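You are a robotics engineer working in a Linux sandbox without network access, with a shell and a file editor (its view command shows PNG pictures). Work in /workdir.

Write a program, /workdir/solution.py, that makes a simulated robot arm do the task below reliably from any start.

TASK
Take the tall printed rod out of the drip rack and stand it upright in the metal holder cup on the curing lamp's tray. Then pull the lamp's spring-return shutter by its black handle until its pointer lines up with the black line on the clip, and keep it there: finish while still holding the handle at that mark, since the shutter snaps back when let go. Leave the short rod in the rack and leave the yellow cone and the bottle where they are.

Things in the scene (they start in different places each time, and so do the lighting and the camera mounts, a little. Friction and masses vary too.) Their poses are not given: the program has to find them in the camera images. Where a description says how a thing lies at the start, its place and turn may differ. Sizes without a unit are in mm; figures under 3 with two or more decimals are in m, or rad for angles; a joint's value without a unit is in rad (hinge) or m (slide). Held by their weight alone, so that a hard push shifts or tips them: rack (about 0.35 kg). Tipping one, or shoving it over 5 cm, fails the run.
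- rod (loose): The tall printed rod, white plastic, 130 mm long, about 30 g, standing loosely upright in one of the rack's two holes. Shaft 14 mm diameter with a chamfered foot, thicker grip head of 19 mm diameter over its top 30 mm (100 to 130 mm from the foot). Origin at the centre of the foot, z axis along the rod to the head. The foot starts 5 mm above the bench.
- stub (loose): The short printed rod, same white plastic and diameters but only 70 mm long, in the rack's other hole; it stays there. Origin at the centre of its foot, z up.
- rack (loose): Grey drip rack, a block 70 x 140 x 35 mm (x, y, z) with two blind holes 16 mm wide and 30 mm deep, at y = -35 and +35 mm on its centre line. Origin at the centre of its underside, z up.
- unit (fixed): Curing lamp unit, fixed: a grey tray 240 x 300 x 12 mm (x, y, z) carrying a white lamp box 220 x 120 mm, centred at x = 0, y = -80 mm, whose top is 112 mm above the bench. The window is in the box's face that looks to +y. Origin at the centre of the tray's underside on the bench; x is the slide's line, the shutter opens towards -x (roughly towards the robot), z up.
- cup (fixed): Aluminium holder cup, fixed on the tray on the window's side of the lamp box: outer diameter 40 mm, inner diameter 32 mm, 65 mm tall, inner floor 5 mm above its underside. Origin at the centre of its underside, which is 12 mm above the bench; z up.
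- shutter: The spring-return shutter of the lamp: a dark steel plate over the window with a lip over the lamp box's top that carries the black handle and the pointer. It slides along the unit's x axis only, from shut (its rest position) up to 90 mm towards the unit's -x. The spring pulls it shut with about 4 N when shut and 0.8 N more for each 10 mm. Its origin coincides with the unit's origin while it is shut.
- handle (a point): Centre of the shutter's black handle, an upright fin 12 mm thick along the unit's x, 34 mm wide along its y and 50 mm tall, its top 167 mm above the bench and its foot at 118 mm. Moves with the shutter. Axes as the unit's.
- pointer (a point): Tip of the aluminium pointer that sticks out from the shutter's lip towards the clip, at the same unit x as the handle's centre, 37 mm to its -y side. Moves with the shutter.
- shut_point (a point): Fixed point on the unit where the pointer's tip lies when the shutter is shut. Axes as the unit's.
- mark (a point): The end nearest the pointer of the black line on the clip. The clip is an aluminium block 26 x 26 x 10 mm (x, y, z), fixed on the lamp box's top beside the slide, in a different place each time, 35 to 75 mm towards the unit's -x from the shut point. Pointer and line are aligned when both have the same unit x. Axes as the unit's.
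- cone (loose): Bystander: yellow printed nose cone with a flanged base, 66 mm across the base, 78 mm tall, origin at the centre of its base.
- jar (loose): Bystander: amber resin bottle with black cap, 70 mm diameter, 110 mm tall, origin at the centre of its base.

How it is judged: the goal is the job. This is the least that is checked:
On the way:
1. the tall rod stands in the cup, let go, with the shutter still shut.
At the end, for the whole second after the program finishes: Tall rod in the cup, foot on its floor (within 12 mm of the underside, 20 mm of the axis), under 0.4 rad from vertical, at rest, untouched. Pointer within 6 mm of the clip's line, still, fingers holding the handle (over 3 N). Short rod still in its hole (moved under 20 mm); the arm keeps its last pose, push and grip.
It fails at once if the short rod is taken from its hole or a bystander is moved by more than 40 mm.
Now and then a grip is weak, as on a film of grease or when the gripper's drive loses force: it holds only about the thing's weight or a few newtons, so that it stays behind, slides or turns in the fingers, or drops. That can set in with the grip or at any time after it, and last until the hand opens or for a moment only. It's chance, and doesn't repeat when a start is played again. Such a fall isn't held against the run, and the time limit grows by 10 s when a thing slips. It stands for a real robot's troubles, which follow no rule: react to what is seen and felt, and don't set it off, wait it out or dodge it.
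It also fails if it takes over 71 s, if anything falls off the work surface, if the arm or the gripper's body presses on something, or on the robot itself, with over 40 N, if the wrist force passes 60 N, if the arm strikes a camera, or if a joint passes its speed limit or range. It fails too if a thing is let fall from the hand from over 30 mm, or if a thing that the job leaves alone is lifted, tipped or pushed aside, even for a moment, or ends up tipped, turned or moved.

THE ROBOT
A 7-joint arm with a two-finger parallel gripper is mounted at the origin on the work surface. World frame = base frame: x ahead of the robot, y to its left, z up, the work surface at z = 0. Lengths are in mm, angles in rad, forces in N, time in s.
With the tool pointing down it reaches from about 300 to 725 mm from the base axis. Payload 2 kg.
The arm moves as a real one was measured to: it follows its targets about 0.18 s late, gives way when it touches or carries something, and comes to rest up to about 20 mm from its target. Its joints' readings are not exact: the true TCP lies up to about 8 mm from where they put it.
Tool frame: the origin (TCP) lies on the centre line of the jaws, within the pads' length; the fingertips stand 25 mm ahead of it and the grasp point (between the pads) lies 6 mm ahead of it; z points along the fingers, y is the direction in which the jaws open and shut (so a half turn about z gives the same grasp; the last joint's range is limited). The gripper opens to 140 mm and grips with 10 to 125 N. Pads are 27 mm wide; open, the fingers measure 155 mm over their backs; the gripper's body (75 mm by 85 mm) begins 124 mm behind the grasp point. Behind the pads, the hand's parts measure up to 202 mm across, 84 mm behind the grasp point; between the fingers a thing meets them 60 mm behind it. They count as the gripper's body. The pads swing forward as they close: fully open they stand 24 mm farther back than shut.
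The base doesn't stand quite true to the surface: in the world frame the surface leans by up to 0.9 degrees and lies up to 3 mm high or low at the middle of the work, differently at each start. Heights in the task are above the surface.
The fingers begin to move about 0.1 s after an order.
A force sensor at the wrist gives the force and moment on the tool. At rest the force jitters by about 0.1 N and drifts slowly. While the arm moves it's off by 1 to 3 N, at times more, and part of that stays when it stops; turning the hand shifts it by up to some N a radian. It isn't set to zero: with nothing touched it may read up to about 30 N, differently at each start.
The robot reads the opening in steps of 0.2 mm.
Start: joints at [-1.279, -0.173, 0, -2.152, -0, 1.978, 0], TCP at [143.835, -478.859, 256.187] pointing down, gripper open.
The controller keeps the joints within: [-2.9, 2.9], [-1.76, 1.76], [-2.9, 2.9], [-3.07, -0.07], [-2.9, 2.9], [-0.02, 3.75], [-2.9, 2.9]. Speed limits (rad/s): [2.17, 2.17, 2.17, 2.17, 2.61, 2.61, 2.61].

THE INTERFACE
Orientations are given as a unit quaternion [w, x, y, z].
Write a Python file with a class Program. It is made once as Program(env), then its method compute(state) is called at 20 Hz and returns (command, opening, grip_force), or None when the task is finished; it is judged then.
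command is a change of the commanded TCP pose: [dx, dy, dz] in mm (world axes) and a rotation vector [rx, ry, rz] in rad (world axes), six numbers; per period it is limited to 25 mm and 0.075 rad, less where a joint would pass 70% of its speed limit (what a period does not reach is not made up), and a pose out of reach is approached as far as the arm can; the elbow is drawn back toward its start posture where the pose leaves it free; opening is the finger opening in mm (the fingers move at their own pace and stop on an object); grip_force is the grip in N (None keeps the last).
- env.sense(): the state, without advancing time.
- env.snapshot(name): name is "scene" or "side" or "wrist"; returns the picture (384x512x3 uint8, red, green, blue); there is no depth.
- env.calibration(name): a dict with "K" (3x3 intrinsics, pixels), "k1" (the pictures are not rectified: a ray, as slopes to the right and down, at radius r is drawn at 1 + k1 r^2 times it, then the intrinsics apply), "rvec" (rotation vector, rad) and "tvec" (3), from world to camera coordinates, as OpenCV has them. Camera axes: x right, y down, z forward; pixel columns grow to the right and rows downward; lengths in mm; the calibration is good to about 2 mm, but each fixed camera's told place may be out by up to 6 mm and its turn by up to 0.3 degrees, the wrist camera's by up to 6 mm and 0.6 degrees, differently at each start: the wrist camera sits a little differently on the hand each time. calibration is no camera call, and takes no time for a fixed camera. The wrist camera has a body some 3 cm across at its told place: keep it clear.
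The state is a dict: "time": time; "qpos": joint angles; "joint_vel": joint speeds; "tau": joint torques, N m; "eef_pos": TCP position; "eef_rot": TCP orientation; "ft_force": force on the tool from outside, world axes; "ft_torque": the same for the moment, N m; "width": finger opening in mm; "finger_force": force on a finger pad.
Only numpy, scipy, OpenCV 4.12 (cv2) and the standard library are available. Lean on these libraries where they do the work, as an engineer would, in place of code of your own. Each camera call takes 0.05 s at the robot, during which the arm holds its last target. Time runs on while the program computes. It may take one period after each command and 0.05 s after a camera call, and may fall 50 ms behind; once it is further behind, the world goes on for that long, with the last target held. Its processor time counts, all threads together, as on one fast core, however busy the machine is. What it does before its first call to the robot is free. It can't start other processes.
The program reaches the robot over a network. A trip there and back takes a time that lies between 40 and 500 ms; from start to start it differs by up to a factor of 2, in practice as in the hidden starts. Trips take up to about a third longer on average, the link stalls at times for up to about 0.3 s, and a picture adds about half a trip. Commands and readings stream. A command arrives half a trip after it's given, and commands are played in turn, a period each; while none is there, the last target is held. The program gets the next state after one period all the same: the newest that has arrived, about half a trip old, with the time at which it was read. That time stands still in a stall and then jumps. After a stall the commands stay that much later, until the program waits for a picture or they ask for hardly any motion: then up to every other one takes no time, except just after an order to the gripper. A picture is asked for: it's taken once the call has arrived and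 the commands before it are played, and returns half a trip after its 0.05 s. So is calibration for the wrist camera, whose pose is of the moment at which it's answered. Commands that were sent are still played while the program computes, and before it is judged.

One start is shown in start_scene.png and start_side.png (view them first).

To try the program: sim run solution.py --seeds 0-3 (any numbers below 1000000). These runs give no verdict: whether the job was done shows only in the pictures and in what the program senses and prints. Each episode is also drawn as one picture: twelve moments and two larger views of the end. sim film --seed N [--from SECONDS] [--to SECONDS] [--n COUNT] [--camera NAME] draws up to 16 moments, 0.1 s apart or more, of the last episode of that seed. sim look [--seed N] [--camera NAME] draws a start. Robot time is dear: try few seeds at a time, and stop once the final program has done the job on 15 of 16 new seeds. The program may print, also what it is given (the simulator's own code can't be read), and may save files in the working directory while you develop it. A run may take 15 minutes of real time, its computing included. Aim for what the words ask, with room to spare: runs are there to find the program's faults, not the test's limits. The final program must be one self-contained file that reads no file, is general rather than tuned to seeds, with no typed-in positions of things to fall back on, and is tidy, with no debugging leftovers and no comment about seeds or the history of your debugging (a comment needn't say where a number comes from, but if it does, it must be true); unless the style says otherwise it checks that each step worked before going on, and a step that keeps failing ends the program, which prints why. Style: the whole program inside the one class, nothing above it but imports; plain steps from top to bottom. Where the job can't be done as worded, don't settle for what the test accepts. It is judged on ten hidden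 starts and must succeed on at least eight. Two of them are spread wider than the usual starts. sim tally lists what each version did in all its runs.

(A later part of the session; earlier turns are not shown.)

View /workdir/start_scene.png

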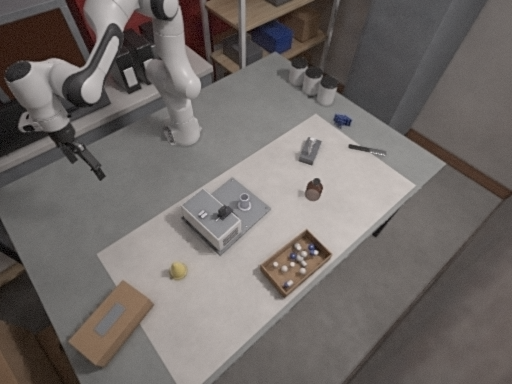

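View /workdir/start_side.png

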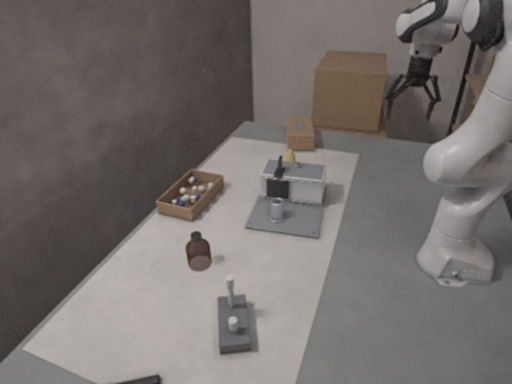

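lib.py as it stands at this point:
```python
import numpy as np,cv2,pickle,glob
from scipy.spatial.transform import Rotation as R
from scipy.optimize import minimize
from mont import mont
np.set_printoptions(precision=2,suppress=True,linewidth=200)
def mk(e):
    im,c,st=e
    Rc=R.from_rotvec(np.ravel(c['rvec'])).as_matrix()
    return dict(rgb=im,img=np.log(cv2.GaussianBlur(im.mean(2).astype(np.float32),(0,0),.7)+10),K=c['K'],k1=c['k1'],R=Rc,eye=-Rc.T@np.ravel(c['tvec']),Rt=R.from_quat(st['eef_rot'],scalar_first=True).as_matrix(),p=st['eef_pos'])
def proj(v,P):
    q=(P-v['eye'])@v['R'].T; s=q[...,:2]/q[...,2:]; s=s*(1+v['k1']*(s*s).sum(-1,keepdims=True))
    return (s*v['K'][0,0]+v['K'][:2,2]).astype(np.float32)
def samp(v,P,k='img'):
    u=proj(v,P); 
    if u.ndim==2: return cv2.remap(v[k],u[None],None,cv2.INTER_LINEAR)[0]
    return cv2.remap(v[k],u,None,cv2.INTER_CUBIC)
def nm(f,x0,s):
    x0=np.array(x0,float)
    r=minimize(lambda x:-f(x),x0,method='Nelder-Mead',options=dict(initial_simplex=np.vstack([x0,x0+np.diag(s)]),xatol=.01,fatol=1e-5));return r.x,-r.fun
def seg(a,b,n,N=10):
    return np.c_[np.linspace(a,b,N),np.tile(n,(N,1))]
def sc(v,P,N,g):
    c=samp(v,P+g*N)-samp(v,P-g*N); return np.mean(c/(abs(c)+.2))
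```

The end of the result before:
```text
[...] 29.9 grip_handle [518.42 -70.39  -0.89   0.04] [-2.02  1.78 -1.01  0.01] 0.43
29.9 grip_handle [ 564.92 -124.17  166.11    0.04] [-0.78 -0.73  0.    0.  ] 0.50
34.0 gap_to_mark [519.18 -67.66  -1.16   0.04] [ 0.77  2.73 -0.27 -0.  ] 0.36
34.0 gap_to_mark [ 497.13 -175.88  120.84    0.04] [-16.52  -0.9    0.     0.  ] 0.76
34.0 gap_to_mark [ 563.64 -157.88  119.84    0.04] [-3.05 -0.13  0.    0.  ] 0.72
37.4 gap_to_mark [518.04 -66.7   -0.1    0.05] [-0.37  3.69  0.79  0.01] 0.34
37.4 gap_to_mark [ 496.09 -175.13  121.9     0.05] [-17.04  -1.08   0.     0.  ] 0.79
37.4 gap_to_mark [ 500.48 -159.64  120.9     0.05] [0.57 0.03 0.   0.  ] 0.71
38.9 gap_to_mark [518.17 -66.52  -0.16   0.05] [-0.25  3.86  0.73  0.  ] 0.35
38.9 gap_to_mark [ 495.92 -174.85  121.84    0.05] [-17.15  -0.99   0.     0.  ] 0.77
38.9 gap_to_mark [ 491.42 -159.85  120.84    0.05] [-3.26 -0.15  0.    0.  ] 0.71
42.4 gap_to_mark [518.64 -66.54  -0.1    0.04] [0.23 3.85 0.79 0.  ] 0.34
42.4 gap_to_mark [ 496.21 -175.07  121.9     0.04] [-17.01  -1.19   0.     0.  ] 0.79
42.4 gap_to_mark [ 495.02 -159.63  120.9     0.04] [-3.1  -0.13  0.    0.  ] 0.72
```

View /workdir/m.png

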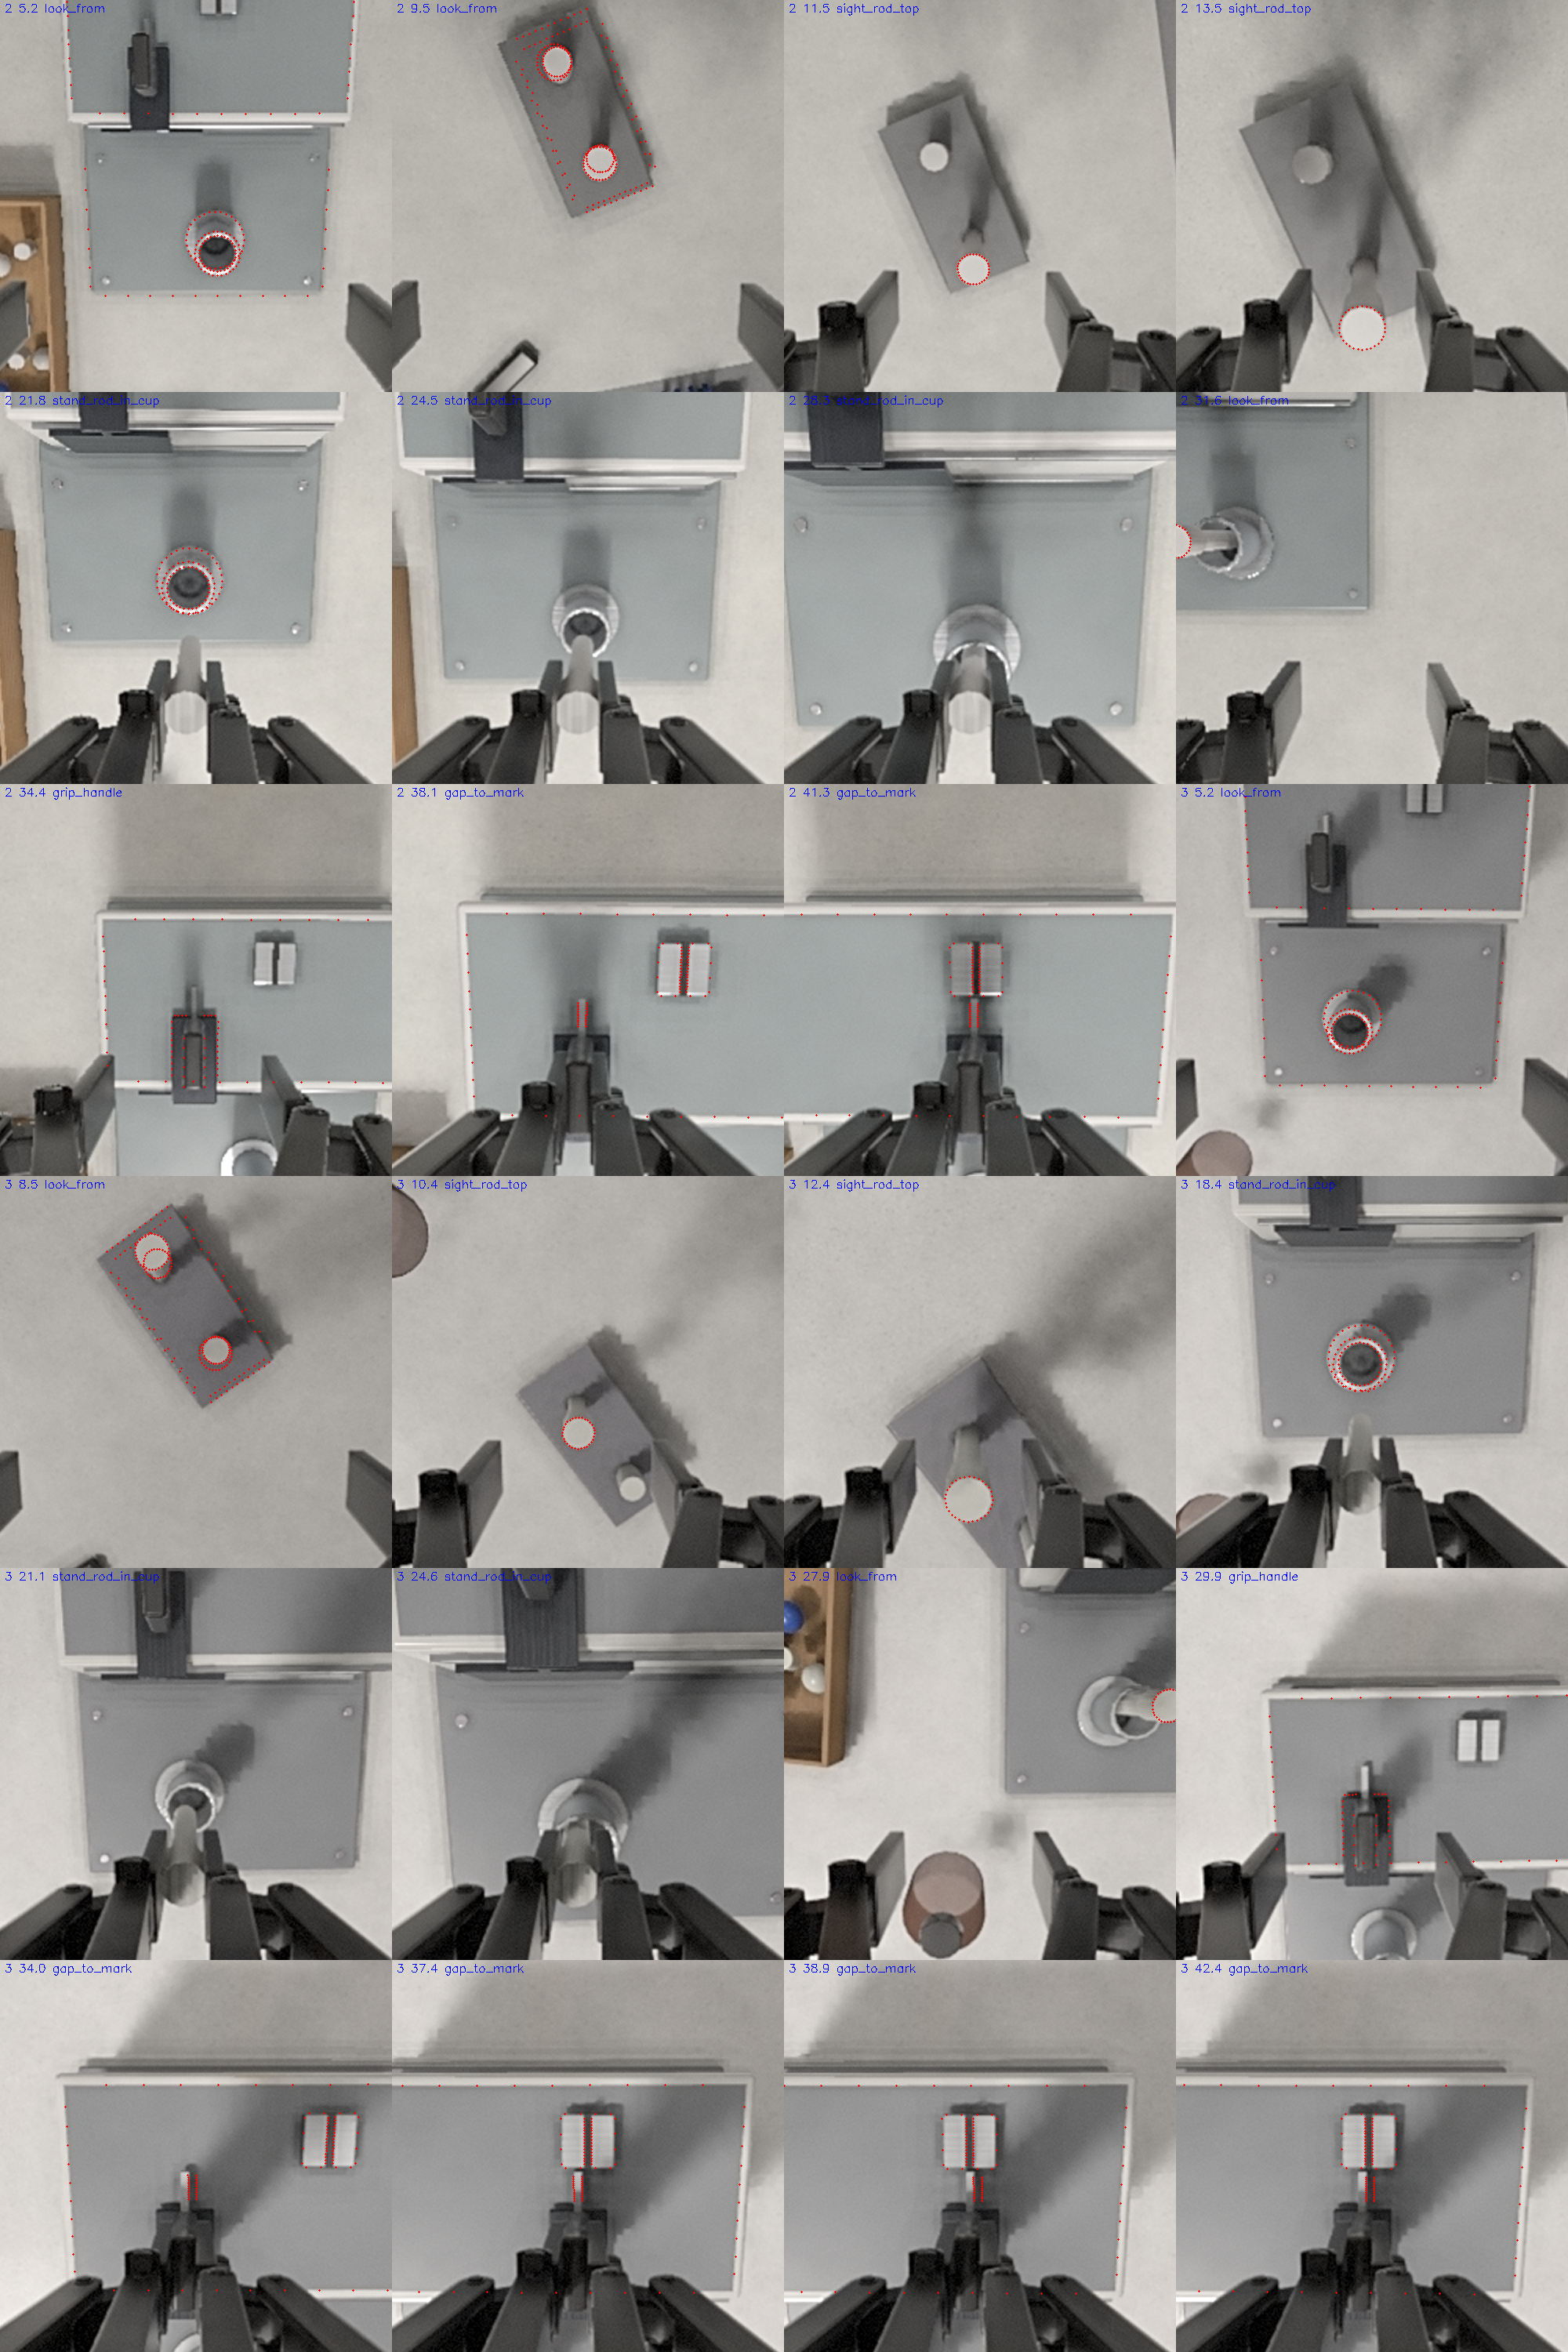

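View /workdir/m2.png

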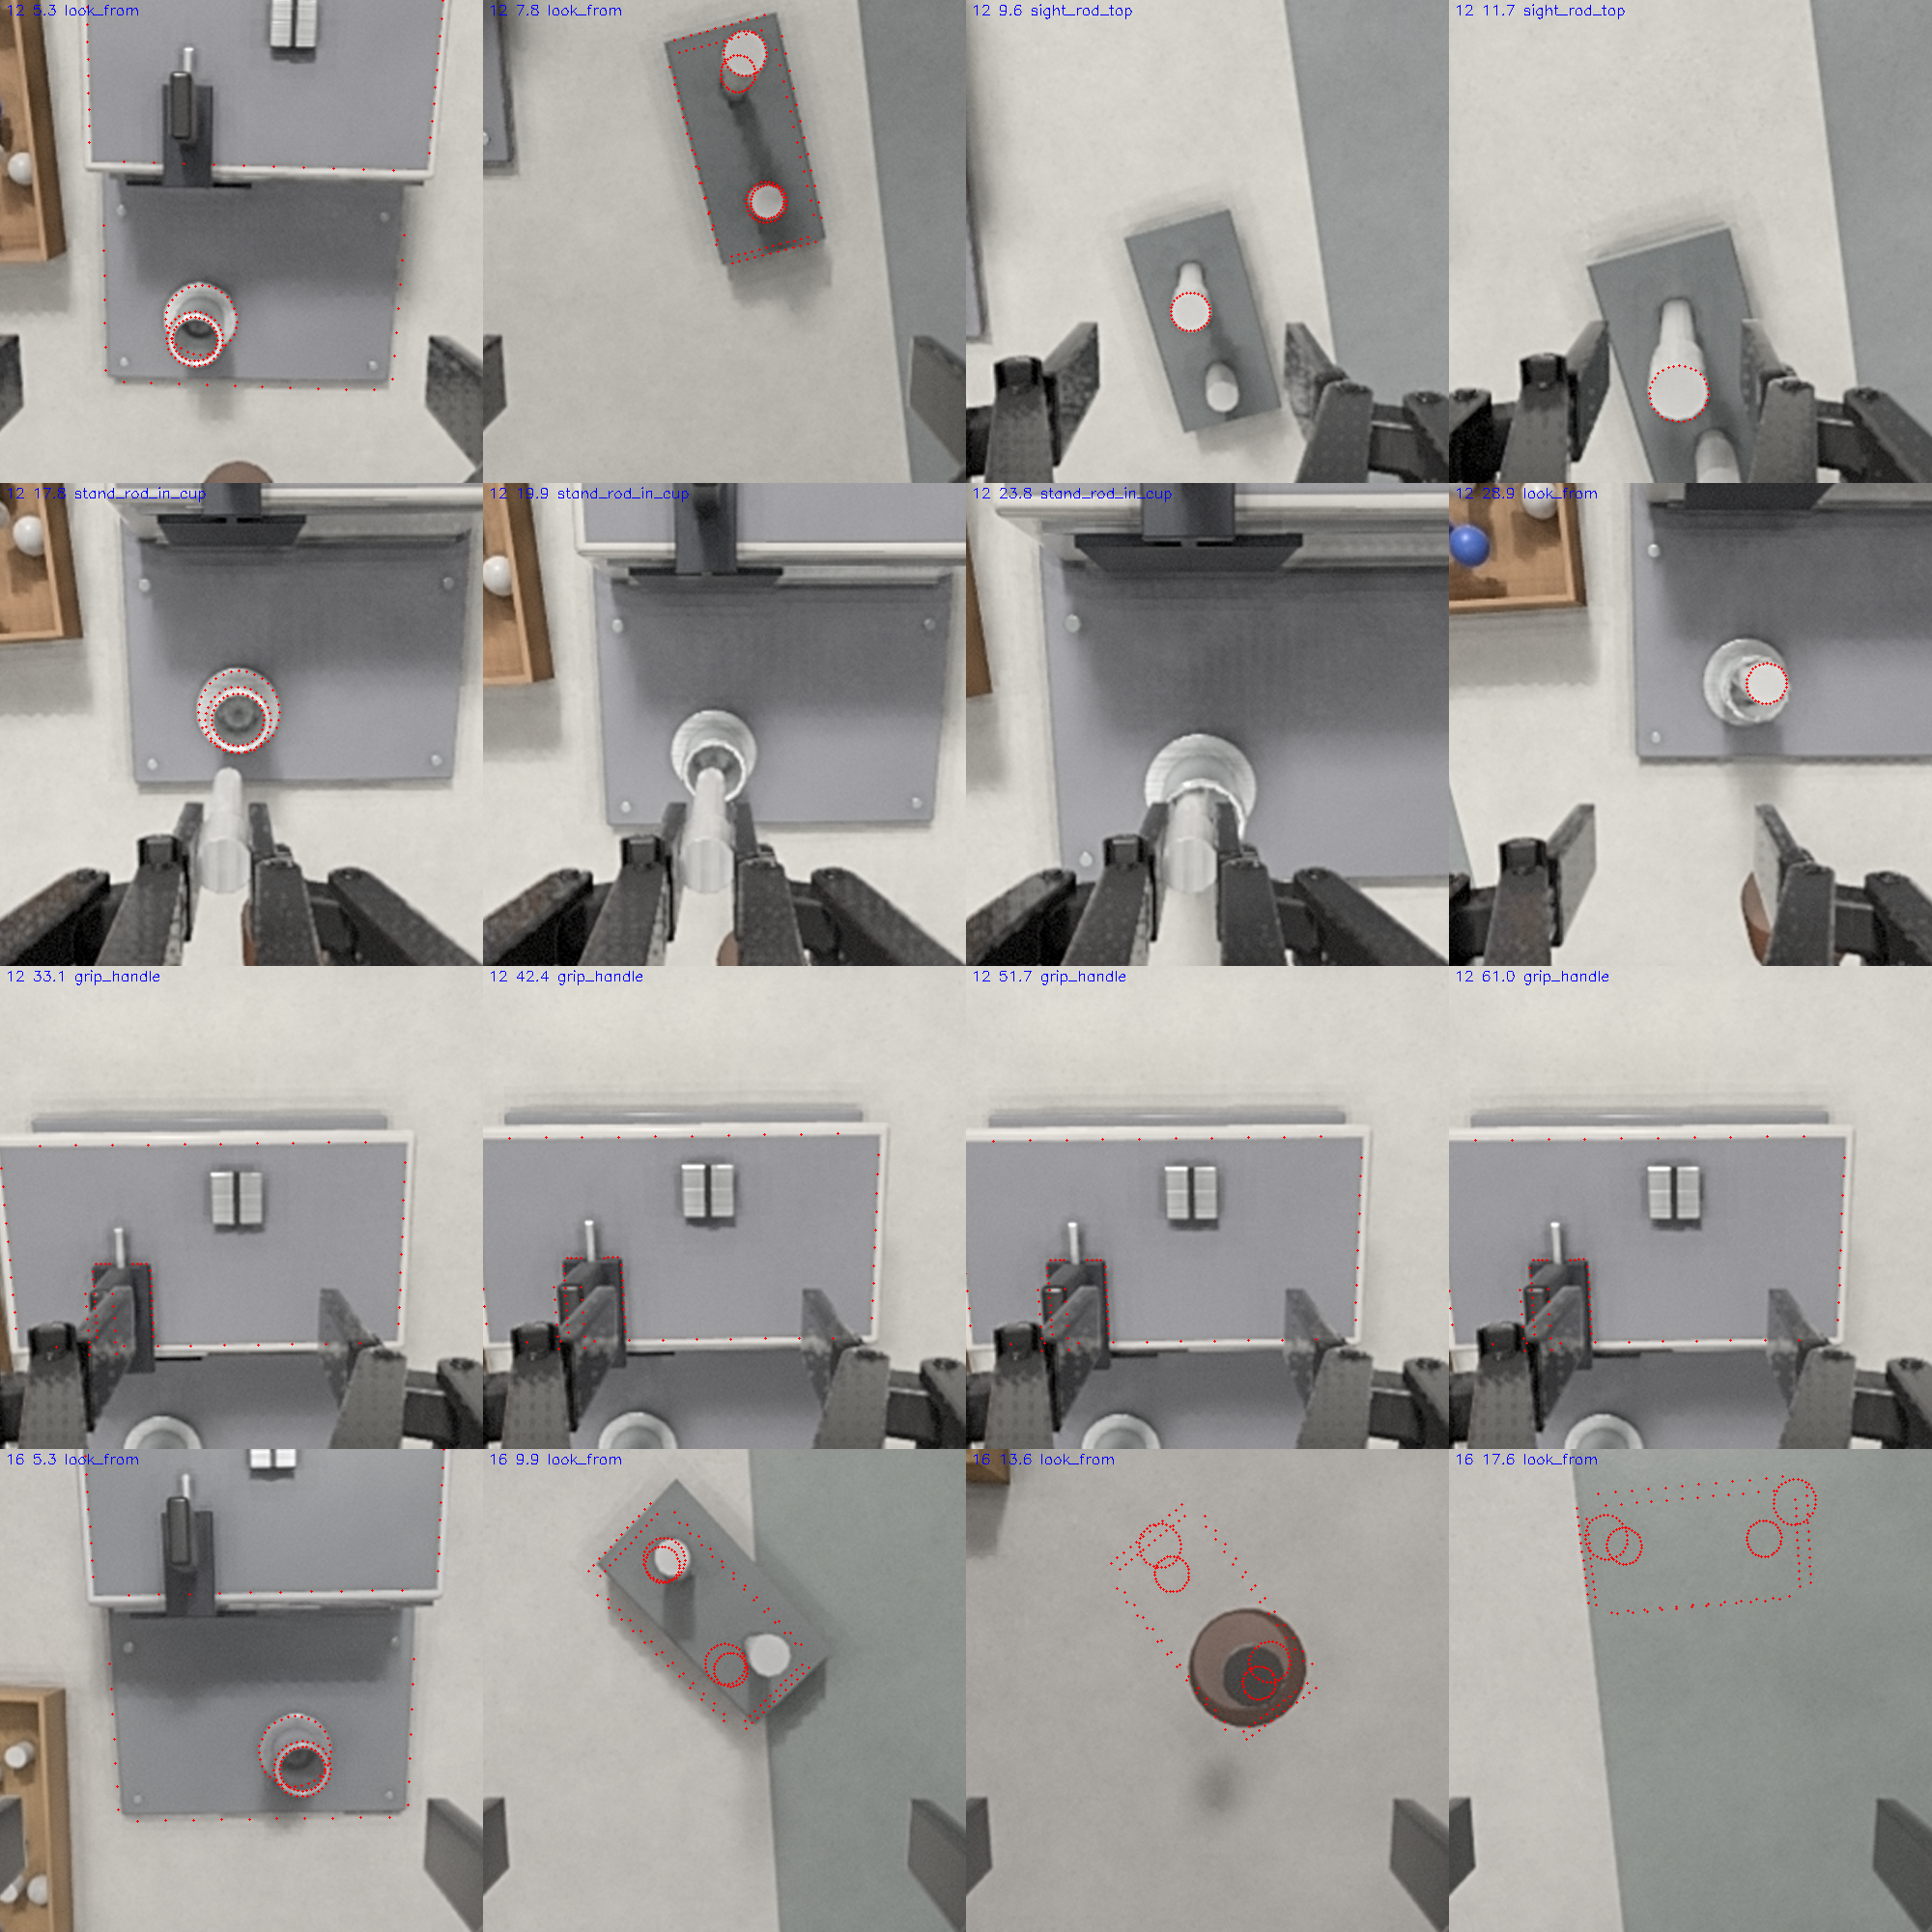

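```bash
cd /workdir; cat > v.py <<'E'
from lib import *
def V(l): return dict(rgb=l['rgb'],img=np.log(cv2.GaussianBlur(l['rgb'].mean(2).astype(np.float32),(0,0),.7)+10),K=l['K'],k1=l['k1'],R=l['axes'],eye=l['eye'])
def rect(a,b,z): return np.vstack([seg([-a+5,-80+s*b,z],[a-5,-80+s*b,z],[0,s,0],40) for s in (1,-1)]+[seg([s*a,-80-b+5,z],[s*a,-85+b,z],[s,0,0],20) for s in (1,-1)])
tray=np.vstack([seg([-110,150,12],[110,150,12],[0,1,0],30)]+[seg([s*120,20,12],[s*120,140,12],[s,0,0],20) for s in (1,-1)])
for s in ('0old',1,2,3,12,16):
  L=pickle.load(open(f'data/r{s}.pkl','rb')); v=V(L['looks'][3]); x0=[f for f in L['fits'] if f['uv'][0][0]==3][0]['pose']
  def f(x,g):
      m=np.vstack([rect(x[4],x[5],112),tray]); r=R.from_rotvec([0,0,x[3]]); return sc(v,r.apply(m[:,:3])+x[:3],r.apply(m[:,3:]),g)
  best=[]
  for k in range(8):
    x=np.r_[x0-[0,0,6,0],106,55.5]+np.random.randn(6)*[1,1,3,.01,.3,.3]
    for g in (2,1): x,sc_=nm(lambda x:f(x,g),x,[2,2,2,.02,1,1])
    best.append((sc_,x))
  print(s,x0,*max(best,key=lambda a:a[0]))
L=pickle.load(open('data/r0old.pkl','rb')); print([(round(l[0]['time'],2),round(l[0]['finger_force'],2),round(l[0]['width'],1)) for l in L['log'] if 18.5<l[0]['time']<20.8])
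L=pickle.load(open('data/r12.pkl','rb')); l=max(L['log'],key=lambda l:np.hypot(*l[0]['eef_pos'][:2]));print(l[0]['eef_pos'],l[0]['qpos'])
ims=[]
for i in range(0,20,2):
  d=pickle.load(open(f'data/s{i}.pkl','rb'))
  for n in ('scene','side'):
    im=d[n][0]; S=cv2.cvtColor(cv2.blur(im,(3,3)),cv2.COLOR_RGB2HSV)[...,1]; o=im[...,::-1].copy(); o[S>55]=(255,0,0); o[S>75]=(0,255,0); ims.append(o[100:340,100:420])
cv2.imwrite('m.png',mont(ims,6))
E
python3 v.py
```

View /workdir/m.png

```text
0old [554.85 -36.33   6.77  -0.27] 0.28477391600608826 [554.05 -38.72  10.07  -0.26 103.19  56.69]
1 [615.04  12.95   3.57   0.22] 0.4496150016784668 [615.04  12.52   0.64   0.22 105.13  54.62]
2 [ 594.35 -167.37    3.07   -0.21] 0.4176097810268402 [ 594.23 -167.48    3.66   -0.21  103.95   54.  ]
3 [520.44 -72.16   0.13   0.03] 0.4616069495677948 [520.39 -72.41  -1.84   0.03 104.83  54.46]
12 [651.99  -1.59   7.13  -0.17] 0.41385290026664734 [651.79  -1.44   7.84  -0.17 103.86  54.06]
16 [ 604.35 -231.09    8.75   -0.08] 0.3871833384037018 [ 604.22 -232.29    2.49   -0.08  106.36   54.81]
[(18.54, 0.0, 23.1), (18.59, 0.0, 21.1), (18.64, 0.1, 19.1), (18.7, 24.14, 16.8), (18.74, 34.45, 16.3), (18.8, 40.59, 15.9), (18.85, 40.64, 15.9), (18.9, 29.93, 16.6), (18.94, 7.01, 17.9), (19.0, 1.35, 18.6), (19.25, 1.09, 18.6), (19.29, 1.09, 18.6), (19.34, 1.09, 18.6), (19.39, 1.09, 18.6), (19.45, 1.09, 18.6), (19.49, 1.09, 18.6), (19.54, 1.09, 18.6), (19.59, 1.09, 18.6), (19.64, 1.09, 18.6), (19.69, 1.09, 18.6), (19.75, 1.09, 18.6), (19.8, 1.07, 18.6), (19.85, 1.02, 18.6), (19.89, 1.02, 18.6), (19.94, 1.02, 18.6), (20.0, 0.95, 18.6), (20.05, 0.69, 18.6), (20.09, 0.58, 18.6), (20.15, 0.98, 18.4), (20.2, 1.06, 18.3), (20.24, 1.05, 18.1), (20.3, 1.05, 18.1), (20.34, 1.05, 17.9), (20.39, 1.05, 17.8), (20.45, 1.05, 17.6), (20.49, 1.05, 17.6), (20.55, 1.05, 17.4), (20.6, 0.97, 16.9), (20.64, 0.0, 4.3), (20.7, 0.0, 0.0), (20.74, 0.0, 0.0)]
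[775.22 115.33 234.07] [ 0.15  0.97 -0.01 -0.52  0.01  1.53 -1.25]
```

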